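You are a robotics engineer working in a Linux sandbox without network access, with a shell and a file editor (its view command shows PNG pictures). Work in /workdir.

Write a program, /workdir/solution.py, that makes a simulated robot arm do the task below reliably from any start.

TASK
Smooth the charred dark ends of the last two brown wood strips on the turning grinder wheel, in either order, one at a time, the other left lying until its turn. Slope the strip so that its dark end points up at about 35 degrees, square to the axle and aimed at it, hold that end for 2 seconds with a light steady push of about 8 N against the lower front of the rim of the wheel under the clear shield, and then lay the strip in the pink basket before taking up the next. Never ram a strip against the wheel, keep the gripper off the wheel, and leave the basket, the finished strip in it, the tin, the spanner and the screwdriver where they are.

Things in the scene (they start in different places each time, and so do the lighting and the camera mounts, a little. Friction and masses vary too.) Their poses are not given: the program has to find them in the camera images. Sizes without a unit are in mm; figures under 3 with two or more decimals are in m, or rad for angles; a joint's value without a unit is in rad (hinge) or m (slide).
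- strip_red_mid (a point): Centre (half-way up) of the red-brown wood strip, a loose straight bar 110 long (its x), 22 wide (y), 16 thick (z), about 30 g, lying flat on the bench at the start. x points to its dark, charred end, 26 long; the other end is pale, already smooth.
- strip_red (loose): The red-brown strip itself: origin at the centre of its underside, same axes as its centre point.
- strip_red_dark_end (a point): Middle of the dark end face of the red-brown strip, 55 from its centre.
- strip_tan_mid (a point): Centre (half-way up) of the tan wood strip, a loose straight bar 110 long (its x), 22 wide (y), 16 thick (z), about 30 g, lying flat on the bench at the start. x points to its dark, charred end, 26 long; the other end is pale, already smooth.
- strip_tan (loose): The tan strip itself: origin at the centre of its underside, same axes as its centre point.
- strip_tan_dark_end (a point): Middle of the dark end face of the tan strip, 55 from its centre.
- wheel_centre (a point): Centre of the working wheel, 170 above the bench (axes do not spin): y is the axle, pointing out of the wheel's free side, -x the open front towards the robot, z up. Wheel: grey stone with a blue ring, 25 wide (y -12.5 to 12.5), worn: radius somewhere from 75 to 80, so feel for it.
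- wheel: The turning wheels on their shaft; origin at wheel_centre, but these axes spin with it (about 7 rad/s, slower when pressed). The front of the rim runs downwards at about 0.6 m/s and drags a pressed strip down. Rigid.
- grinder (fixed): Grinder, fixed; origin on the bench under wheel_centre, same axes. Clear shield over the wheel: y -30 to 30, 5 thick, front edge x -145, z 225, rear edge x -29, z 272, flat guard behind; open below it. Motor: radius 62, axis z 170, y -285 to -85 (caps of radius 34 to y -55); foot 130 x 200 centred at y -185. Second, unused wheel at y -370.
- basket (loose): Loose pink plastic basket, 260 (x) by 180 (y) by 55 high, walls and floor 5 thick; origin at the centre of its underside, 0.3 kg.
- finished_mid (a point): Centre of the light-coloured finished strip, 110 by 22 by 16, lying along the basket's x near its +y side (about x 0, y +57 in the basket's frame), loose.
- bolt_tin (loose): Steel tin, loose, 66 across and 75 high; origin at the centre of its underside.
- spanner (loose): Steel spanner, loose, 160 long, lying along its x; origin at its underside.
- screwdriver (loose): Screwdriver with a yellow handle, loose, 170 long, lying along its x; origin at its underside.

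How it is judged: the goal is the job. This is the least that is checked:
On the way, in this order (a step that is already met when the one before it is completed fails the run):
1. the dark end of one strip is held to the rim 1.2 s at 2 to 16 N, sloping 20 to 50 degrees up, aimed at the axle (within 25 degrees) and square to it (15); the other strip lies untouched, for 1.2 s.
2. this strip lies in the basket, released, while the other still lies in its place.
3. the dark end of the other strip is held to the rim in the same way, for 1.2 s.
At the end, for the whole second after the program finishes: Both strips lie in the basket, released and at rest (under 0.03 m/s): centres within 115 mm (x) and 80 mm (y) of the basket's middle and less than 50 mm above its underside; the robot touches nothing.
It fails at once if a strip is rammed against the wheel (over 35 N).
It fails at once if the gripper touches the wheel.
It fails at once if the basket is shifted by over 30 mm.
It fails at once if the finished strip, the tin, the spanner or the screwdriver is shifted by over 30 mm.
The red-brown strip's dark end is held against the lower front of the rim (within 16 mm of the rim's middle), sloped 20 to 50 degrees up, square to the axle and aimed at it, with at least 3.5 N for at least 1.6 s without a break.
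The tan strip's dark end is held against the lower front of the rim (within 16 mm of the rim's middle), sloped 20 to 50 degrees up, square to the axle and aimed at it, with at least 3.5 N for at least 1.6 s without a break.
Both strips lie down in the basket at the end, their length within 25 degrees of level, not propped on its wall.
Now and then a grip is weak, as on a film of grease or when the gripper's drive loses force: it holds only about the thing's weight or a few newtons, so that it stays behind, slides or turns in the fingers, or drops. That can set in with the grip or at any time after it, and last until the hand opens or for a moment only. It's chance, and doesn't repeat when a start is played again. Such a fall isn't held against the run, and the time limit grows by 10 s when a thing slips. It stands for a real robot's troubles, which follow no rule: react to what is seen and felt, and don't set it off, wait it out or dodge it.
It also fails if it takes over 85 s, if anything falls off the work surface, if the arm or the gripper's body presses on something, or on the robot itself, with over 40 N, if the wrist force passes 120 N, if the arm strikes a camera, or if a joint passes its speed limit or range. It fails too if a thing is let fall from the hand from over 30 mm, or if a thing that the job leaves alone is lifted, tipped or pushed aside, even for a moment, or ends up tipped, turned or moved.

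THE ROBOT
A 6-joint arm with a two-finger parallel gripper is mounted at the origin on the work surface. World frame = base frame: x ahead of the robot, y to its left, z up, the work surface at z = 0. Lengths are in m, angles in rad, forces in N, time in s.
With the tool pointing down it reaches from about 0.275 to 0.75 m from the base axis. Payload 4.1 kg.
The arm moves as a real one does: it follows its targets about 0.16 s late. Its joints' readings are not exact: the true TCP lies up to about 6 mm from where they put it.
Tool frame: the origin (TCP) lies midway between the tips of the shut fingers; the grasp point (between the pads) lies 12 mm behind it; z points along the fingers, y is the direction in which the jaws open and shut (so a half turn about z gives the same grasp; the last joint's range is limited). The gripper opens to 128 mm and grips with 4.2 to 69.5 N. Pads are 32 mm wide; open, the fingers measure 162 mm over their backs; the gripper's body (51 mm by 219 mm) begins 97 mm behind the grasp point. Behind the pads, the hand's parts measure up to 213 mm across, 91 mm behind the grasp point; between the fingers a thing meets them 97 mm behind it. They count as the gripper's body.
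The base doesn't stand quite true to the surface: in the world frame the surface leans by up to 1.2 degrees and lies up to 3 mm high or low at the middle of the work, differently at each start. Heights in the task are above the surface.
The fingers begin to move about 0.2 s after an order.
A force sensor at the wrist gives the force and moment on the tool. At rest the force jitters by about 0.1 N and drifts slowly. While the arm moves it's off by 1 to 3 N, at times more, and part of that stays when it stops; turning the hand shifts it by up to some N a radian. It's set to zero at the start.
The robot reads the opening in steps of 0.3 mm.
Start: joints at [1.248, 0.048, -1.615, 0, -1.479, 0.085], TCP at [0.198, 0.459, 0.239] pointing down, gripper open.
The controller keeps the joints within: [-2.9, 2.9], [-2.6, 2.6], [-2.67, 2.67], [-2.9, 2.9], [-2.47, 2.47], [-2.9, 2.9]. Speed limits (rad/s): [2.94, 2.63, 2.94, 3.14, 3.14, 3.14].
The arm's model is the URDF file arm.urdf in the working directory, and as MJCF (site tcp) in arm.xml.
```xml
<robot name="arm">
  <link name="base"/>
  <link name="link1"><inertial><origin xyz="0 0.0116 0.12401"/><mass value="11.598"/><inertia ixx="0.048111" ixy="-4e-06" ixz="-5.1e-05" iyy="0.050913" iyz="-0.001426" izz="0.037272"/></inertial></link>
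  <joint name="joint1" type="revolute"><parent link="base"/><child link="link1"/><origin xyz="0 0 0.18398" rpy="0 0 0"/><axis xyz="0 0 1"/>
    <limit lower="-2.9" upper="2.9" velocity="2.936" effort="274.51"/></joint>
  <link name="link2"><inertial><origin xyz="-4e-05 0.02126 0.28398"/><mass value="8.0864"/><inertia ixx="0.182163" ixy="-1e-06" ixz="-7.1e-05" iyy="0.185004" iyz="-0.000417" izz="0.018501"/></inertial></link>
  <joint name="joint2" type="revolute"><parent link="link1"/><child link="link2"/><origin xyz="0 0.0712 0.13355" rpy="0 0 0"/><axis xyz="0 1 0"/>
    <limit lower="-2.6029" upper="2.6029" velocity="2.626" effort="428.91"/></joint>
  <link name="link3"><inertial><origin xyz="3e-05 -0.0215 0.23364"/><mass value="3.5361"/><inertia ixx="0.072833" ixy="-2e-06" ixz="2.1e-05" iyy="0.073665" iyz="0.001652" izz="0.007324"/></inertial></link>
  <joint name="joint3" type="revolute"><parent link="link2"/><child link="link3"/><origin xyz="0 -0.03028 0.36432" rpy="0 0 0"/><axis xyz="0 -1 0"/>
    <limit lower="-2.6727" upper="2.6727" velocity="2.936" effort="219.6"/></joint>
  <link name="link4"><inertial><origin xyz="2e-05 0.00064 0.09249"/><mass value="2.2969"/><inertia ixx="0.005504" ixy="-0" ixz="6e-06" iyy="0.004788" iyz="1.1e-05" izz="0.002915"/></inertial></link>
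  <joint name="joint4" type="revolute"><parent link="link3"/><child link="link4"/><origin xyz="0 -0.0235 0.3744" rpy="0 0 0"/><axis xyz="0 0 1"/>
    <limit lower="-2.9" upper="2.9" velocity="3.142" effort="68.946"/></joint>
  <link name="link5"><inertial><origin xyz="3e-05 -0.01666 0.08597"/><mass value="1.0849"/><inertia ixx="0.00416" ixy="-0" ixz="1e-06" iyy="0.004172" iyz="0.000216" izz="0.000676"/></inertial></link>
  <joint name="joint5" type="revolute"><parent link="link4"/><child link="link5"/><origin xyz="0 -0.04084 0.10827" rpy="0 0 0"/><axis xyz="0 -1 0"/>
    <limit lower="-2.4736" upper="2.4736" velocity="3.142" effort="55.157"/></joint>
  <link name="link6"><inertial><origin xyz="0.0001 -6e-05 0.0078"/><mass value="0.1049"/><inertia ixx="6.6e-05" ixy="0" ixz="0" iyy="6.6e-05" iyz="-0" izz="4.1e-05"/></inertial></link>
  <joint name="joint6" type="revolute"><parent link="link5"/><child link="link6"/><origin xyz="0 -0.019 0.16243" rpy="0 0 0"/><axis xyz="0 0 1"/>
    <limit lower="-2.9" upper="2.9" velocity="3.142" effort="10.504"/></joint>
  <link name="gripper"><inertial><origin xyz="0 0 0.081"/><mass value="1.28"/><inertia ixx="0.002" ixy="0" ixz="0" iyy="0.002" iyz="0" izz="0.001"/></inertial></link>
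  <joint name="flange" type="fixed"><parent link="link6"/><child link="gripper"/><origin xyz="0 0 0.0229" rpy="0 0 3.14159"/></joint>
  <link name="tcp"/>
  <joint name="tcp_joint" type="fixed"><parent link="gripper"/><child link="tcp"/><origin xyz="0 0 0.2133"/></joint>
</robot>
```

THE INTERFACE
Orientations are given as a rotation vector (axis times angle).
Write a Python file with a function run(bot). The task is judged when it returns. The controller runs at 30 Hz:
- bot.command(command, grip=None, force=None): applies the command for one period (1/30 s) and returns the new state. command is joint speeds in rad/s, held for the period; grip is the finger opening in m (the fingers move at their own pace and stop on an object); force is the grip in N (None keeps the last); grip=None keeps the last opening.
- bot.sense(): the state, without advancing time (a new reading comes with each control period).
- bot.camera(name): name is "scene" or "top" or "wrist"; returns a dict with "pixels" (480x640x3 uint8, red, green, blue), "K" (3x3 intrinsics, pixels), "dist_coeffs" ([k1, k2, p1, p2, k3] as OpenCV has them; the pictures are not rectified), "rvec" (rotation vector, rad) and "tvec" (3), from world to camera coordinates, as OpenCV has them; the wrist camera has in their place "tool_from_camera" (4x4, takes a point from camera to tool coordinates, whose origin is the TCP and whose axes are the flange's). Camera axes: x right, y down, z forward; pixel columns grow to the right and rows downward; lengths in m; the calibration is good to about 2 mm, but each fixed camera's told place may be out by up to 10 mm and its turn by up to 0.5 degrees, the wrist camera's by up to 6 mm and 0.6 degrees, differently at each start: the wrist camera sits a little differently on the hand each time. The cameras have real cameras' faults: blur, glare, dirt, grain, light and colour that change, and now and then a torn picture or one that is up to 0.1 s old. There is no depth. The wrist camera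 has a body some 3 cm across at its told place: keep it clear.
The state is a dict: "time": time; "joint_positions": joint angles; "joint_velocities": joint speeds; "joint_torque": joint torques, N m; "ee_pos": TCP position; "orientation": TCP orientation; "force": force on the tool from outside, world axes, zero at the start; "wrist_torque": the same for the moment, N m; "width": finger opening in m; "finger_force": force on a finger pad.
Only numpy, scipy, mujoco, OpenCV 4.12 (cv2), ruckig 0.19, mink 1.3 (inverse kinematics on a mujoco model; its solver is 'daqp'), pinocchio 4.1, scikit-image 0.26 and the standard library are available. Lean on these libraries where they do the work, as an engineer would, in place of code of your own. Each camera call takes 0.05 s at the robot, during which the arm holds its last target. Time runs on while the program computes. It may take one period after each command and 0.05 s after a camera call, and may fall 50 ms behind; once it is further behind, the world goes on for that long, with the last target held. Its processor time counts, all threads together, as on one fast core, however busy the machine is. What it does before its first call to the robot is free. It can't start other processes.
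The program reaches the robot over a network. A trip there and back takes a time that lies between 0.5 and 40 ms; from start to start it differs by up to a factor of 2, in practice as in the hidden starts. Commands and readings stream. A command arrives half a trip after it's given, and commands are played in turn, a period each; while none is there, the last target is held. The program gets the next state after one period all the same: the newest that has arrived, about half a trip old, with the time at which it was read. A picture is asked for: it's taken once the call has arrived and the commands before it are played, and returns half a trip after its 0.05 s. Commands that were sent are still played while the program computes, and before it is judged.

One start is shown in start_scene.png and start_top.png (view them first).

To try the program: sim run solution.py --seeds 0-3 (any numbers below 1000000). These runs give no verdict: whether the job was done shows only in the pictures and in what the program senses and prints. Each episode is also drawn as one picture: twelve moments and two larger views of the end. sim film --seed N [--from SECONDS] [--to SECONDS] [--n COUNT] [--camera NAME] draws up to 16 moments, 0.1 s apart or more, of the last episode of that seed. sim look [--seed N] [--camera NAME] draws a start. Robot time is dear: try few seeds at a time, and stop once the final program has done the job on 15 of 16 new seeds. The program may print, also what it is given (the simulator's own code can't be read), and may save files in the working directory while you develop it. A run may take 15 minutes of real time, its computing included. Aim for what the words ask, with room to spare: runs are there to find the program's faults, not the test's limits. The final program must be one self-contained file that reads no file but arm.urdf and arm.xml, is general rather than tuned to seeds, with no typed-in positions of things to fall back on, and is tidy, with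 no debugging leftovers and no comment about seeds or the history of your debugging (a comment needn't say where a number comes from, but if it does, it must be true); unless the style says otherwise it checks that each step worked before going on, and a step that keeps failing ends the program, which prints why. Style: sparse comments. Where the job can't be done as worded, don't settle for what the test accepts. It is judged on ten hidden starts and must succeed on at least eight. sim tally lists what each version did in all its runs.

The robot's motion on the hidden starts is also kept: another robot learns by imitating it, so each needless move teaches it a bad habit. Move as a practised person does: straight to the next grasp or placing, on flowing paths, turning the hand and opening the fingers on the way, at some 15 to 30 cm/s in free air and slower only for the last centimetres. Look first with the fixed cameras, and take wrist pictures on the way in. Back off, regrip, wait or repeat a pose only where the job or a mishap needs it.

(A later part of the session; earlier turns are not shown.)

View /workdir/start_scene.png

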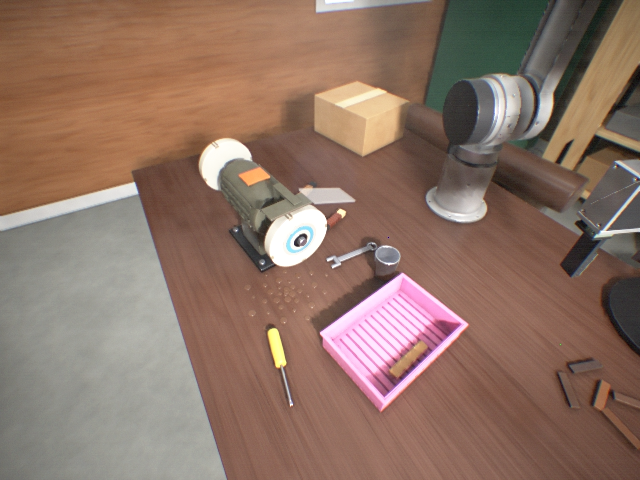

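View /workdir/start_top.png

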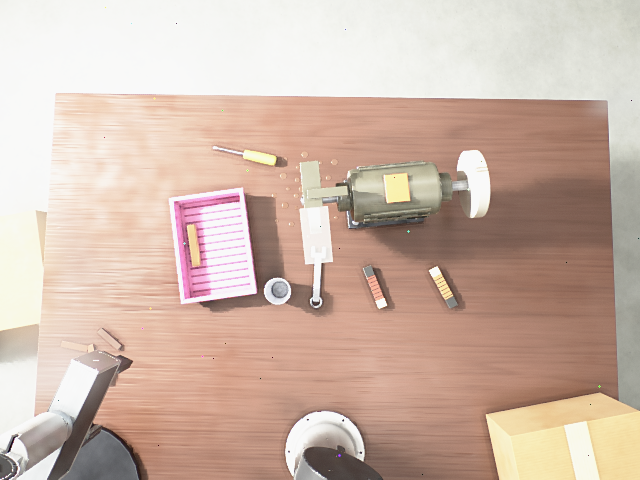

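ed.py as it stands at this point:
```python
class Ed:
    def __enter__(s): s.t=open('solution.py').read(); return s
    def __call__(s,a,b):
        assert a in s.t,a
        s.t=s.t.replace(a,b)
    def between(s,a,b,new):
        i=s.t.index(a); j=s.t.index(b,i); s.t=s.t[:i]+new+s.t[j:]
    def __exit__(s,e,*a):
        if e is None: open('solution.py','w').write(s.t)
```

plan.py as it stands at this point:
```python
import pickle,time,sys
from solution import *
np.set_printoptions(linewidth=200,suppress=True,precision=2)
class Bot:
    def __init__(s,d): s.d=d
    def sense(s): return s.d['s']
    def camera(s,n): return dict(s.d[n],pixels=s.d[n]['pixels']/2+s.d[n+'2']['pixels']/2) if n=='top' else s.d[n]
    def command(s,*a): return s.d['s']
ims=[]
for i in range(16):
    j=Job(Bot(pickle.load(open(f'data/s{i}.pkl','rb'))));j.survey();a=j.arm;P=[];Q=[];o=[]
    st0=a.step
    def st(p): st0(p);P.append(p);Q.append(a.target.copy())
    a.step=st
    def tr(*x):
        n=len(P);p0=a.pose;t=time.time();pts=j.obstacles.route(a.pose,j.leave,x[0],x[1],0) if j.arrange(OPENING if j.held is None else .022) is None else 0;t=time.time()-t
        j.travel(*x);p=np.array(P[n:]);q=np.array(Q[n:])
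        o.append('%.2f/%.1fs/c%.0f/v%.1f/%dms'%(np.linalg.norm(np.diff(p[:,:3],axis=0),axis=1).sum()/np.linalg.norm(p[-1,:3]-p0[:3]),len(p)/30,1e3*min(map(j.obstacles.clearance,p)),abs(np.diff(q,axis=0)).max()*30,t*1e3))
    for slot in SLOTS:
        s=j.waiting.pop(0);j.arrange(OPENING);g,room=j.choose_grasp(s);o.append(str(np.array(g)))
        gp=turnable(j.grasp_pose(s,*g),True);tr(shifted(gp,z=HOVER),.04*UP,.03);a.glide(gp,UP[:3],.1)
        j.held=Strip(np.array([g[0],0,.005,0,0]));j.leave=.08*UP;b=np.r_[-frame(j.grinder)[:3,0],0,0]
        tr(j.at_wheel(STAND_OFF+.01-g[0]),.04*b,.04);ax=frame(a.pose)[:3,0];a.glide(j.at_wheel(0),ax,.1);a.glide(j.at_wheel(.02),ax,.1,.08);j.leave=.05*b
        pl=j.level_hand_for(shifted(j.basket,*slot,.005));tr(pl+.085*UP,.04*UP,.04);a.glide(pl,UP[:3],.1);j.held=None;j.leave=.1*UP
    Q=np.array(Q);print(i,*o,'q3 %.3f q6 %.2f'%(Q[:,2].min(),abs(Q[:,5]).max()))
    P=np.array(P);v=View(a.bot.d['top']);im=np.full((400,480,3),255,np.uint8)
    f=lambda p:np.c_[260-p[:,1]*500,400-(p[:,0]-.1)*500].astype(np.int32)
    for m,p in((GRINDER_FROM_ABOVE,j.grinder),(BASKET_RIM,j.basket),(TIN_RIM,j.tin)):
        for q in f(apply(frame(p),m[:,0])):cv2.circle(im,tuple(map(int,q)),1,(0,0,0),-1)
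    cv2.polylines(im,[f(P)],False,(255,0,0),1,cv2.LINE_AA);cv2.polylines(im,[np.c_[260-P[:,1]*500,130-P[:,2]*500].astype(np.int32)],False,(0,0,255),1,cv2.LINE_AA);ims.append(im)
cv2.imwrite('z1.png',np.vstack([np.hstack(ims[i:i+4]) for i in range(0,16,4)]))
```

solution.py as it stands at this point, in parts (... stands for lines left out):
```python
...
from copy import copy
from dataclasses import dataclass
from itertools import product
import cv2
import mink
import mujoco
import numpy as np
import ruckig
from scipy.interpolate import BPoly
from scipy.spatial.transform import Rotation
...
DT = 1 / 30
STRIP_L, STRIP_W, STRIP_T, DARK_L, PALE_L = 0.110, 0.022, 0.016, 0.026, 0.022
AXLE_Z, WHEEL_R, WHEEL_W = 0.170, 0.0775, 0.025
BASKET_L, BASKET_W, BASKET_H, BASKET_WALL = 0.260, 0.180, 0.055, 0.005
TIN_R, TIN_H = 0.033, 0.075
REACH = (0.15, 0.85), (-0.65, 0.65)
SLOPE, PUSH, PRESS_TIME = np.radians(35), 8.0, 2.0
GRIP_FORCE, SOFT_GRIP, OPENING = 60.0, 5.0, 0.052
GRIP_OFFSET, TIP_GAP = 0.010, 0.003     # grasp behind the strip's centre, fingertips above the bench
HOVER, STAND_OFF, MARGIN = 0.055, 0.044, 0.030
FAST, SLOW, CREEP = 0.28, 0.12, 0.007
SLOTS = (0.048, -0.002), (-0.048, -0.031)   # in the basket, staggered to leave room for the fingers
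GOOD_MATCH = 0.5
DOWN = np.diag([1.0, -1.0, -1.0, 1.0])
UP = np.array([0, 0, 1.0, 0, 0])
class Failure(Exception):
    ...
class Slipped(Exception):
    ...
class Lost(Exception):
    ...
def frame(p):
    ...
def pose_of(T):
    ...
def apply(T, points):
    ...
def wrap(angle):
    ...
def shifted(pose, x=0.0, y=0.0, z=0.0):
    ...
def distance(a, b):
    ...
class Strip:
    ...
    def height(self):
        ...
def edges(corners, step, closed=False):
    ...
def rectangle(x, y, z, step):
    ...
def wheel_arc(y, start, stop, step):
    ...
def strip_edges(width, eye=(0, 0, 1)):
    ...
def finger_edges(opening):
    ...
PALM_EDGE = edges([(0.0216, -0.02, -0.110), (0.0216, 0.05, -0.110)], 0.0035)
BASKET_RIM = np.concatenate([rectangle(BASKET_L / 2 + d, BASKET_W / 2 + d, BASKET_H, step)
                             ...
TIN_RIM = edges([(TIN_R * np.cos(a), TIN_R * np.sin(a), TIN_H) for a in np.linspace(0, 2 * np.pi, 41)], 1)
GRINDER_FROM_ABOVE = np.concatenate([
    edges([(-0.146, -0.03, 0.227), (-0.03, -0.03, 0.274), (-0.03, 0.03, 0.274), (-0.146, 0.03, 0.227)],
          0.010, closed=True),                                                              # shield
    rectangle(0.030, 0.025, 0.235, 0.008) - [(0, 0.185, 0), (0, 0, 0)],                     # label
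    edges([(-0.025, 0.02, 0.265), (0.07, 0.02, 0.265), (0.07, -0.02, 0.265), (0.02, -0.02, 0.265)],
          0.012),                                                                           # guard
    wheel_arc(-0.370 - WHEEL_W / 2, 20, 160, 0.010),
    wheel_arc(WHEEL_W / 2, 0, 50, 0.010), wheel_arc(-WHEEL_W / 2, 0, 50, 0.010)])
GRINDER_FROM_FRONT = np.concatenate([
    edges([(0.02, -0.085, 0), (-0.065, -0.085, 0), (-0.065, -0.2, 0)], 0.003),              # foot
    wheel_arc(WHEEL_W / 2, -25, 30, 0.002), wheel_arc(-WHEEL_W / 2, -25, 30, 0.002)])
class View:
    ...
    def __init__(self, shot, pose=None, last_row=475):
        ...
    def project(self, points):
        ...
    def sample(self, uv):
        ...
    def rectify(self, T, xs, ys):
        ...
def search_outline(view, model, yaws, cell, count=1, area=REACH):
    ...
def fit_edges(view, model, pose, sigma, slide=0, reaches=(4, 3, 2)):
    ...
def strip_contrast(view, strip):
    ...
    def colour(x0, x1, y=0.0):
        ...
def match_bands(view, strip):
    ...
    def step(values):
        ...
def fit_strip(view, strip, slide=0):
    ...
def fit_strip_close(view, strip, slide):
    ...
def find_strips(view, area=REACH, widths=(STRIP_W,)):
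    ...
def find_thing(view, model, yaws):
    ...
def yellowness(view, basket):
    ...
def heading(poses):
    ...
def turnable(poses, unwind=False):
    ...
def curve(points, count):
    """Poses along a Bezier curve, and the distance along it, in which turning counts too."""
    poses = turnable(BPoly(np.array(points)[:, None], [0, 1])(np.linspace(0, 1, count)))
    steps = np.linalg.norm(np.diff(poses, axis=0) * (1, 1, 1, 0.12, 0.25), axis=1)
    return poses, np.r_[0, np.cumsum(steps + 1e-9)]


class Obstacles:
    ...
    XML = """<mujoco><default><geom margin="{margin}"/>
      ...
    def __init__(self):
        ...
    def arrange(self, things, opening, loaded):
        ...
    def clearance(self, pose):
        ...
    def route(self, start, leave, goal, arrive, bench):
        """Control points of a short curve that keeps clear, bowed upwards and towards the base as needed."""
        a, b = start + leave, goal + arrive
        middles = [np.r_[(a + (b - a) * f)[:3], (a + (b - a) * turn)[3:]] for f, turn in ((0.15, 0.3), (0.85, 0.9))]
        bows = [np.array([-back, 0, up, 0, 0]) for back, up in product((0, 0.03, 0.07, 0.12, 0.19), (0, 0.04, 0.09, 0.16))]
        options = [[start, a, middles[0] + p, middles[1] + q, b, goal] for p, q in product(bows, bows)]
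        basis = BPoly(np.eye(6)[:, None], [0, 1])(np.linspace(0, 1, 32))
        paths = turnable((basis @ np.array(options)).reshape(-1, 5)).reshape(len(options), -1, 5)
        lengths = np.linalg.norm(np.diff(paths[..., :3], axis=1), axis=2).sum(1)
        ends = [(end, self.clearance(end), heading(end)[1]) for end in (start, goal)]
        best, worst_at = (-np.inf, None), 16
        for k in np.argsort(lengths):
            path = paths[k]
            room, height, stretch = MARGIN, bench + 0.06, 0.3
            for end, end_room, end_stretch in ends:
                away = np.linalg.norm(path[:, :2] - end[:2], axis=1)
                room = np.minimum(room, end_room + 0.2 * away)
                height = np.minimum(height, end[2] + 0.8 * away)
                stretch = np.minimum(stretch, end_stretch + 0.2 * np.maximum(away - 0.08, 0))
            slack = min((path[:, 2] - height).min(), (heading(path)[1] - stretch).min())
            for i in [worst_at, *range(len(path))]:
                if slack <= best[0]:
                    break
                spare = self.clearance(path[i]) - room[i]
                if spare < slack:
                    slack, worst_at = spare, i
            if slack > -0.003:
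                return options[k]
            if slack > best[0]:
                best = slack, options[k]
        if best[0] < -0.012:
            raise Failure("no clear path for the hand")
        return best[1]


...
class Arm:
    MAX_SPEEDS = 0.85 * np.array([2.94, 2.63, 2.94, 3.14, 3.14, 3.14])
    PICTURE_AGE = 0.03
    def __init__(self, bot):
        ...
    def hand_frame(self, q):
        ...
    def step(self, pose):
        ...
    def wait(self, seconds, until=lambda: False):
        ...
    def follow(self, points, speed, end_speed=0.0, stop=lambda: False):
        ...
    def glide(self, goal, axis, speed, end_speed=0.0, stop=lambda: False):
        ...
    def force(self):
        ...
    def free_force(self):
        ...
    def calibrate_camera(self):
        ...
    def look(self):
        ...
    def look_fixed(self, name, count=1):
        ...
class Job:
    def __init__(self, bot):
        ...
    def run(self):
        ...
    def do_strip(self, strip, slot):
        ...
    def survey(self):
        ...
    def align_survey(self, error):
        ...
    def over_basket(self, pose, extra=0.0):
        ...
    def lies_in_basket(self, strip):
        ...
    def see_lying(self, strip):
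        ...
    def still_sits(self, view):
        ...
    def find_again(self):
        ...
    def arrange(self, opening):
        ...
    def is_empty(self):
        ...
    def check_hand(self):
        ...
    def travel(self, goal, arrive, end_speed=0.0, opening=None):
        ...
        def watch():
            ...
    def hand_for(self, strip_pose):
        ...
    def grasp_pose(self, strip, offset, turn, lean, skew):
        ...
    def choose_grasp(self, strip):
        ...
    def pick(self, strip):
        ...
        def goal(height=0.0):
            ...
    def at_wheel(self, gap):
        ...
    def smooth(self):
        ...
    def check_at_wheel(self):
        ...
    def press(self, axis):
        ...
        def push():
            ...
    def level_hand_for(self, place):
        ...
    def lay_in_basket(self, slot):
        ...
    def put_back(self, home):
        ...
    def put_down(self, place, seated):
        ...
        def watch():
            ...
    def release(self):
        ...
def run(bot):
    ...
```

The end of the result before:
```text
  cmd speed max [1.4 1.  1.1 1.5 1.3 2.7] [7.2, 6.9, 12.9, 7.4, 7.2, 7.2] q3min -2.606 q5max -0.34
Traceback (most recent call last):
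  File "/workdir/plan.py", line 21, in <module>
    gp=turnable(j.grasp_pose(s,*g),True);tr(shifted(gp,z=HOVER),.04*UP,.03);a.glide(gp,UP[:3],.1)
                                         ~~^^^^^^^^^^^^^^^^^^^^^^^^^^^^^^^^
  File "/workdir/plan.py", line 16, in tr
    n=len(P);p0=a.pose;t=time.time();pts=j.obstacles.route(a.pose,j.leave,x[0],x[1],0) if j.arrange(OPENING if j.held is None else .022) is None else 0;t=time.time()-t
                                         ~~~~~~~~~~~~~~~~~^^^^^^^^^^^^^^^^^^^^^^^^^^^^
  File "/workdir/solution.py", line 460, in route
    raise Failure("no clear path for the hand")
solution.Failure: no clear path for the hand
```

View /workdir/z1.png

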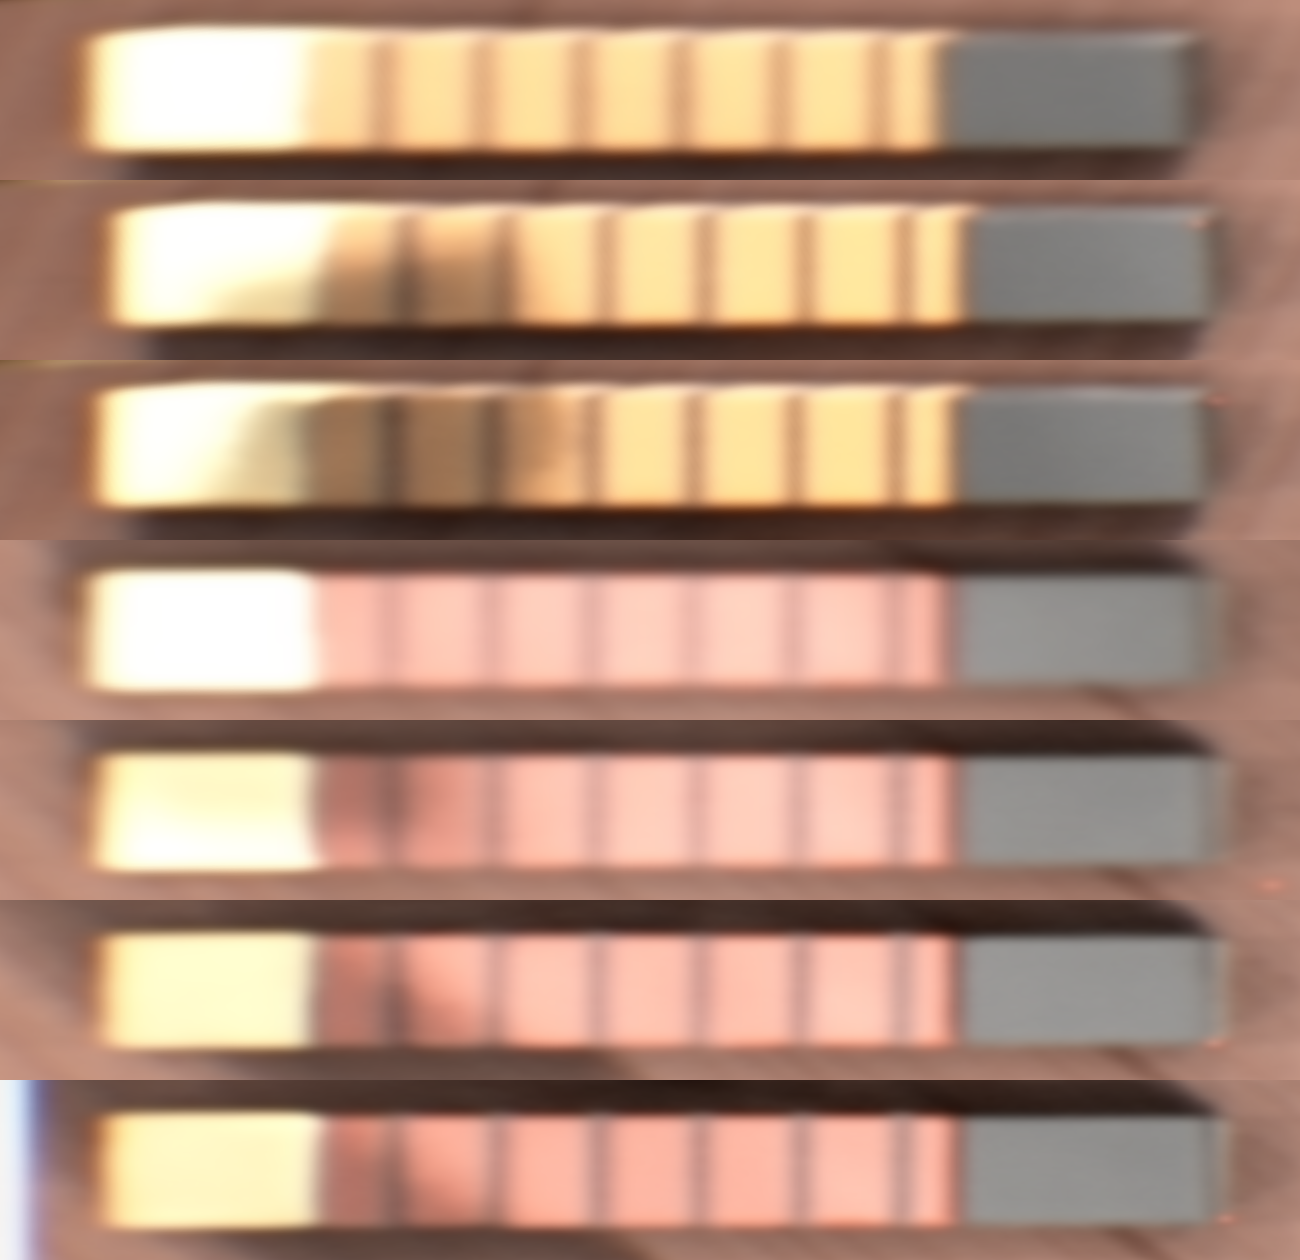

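```bash
cd /workdir; python - <<'E'
from ed import Ed
with Ed() as r:
    r("[[start, a, middles[0] + p, middles[1] + q, b, goal] for p, q in product(bows, bows)]","[[start, a + p * (0.4, 0, 0, 0, 0), middles[0] + p, middles[1] + q, b + q * (0.4, 0, 0, 0, 0), goal]\n                   for p, q in product(bows, bows)]")
    r("(1, 1, 1, 0.12, 0.25)","(1, 1, 1, 0.14, 0.3)")
s=open('plan.py').read()
s=s.replace("        j.travel(*x);","        j.travel(*x);").replace("    for slot in SLOTS:\n","    for slot in SLOTS:\n      try:\n").replace("    Q=np.array(Q);","      except Failure as e: o.append('FAIL');j.held=None\n    if not Q:print(i,o);ims.append(np.zeros((400,480,3),np.uint8));continue\n    Q=np.array(Q);")
open('plan.py','w').write(s)
E
OMP_NUM_THREADS=1 python plan.py
```

```text
0 [0.02 0.   0.   0.2 ] 1.16/3.3s/c8/v1.6/51ms 1.80/2.2s/c13/v2.7/38ms 1.39/2.1s/c23/v1.1/40ms [0.01 0.   0.   0.  ] 1.17/3.0s/c28/v0.8/26ms 1.52/2.2s/c30/v1.7/27ms 1.49/1.9s/c14/v1.1/33ms q3 -2.612 q6 2.63
1 [0.01 0.   0.   0.  ] 1.02/3.6s/c30/v1.3/5ms FAIL [0.01 0.   0.   0.  ] 1.35/2.2s/c30/v2.1/4ms 1.42/2.3s/c30/v0.9/27ms 1.44/1.8s/c14/v1.9/39ms q3 -2.500 q6 2.85
2 [0.02 0.   0.   0.  ] FAIL [0.01 0.   0.   0.  ] 1.01/3.5s/c30/v0.8/4ms 1.53/2.2s/c30/v1.0/28ms 1.59/1.9s/c14/v1.1/42ms q3 -2.641 q6 0.41
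3 [0.01 0.   0.   0.  ] 1.02/3.7s/c24/v1.3/6ms FAIL [0.01 0.   0.   0.  ] 1.37/2.0s/c28/v2.0/4ms 1.55/2.2s/c30/v0.9/26ms 1.42/2.0s/c14/v1.5/36ms q3 -2.563 q6 2.85
4 [0.01 0.   0.   0.  ] 1.01/3.7s/c-130/v1.3/5ms 2.12/2.7s/c-116/v1.6/51ms 1.30/2.0s/c14/v1.0/44ms [0.01 0.   0.   0.  ] 1.19/3.2s/c30/v0.8/37ms 1.47/2.3s/c30/v1.0/27ms 1.55/1.9s/c14/v1.1/44ms q3 -2.618 q6 2.85
5 [0.01 0.   0.   0.  ] 1.01/3.0s/c30/v0.8/4ms 1.85/2.0s/c29/v1.2/28ms 1.29/1.9s/c14/v1.1/48ms [0.01 0.   0.   0.  ] 1.23/3.4s/c28/v1.5/87ms 1.45/2.6s/c30/v2.7/27ms 1.55/1.9s/c14/v1.1/40ms q3 -2.603 q6 2.85
6 [0.02 0.   0.   0.2 ] 1.01/2.9s/c10/v0.8/4ms 2.07/1.7s/c12/v1.1/28ms 1.31/2.0s/c18/v1.3/47ms [0.01 0.   0.   0.  ] 1.27/3.5s/c-276/v0.8/96ms 1.49/2.7s/c-115/v1.9/31ms 1.43/2.0s/c14/v1.2/33ms q3 -2.586 q6 1.99
7 [0.01 0.   0.   0.  ] 1.03/3.0s/c30/v1.4/8ms 1.75/2.4s/c29/v2.7/32ms 1.38/1.9s/c14/v1.1/55ms [0.01 0.   0.   0.  ] 1.23/3.2s/c29/v0.7/69ms 1.41/2.3s/c30/v1.8/28ms 1.74/1.8s/c14/v1.1/60ms q3 -2.631 q6 2.85
8 [0.01 0.   0.   0.  ] 1.02/3.0s/c28/v0.8/5ms 1.78/1.8s/c20/v1.0/28ms 1.30/1.9s/c13/v1.7/63ms [0.01 0.   0.   0.  ] 1.22/3.7s/c27/v1.0/60ms FAIL q3 -2.541 q6 2.85
9 [0.03 0.   0.   0.  ] 1.01/2.9s/c28/v0.8/4ms 1.80/1.7s/c28/v1.0/11ms 1.25/2.1s/c30/v2.0/33ms [0.01 0.   0.   0.  ] 1.20/3.4s/c29/v1.4/70ms 1.14/2.2s/c30/v1.8/4ms 1.19/1.9s/c14/v2.1/16ms q3 -2.433 q6 2.85
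10 [0.01 0.   0.   0.  ] 1.03/3.1s/c23/v1.4/8ms 2.15/2.5s/c24/v2.7/29ms 1.24/1.9s/c14/v1.0/41ms [0.01 0.   0.   0.  ] 1.19/3.1s/c27/v0.9/29ms 1.53/2.2s/c30/v1.5/27ms 1.41/2.0s/c14/v1.1/32ms q3 -2.563 q6 2.85
11 [0.01 0.   0.   0.  ] 1.03/3.0s/c16/v0.9/11ms 1.85/1.8s/c20/v1.1/33ms 1.39/1.9s/c14/v1.0/49ms [0.01 0.   0.   0.  ] 1.30/3.7s/c-258/v1.0/112ms FAIL q3 -2.658 q6 2.66
12 [0.01 0.   0.   0.  ] 1.02/3.7s/c30/v1.3/6ms 1.92/2.8s/c-114/v1.7/47ms 1.53/1.9s/c14/v1.1/58ms [0.01 0.   0.   0.  ] 1.23/3.0s/c23/v0.8/84ms 1.44/2.3s/c16/v1.0/31ms 1.54/1.7s/c14/v1.1/51ms q3 -2.658 q6 2.84
13 [0.01 0.   0.   0.  ] 1.01/3.4s/c-112/v1.2/4ms 1.98/2.5s/c-108/v1.6/42ms 1.29/1.8s/c14/v1.1/42ms [0.01 0.   0.   0.  ] 1.21/3.1s/c27/v0.7/52ms 1.47/2.3s/c30/v1.0/29ms 1.27/1.6s/c14/v1.1/20ms q3 -2.579 q6 2.43
14 [0.01 0.   0.   0.  ] 1.01/2.9s/c30/v0.8/4ms 2.04/1.7s/c30/v1.0/28ms 1.29/2.0s/c14/v2.1/38ms [0.01 0.   0.   0.  ] 1.24/3.4s/c27/v1.5/87ms 1.54/2.5s/c30/v1.3/27ms 1.22/1.8s/c14/v2.3/19ms q3 -2.441 q6 2.85
15 [0.01 0.   0.   0.  ] 1.01/3.0s/c30/v0.8/4ms 1.80/2.0s/c20/v1.1/32ms 1.41/1.8s/c14/v1.1/59ms [0.01 0.   0.   0.  ] 1.29/3.4s/c28/v0.8/94ms 1.47/2.7s/c-116/v1.1/37ms 1.76/1.8s/c14/v1.1/55ms q3 -2.633 q6 2.06
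```

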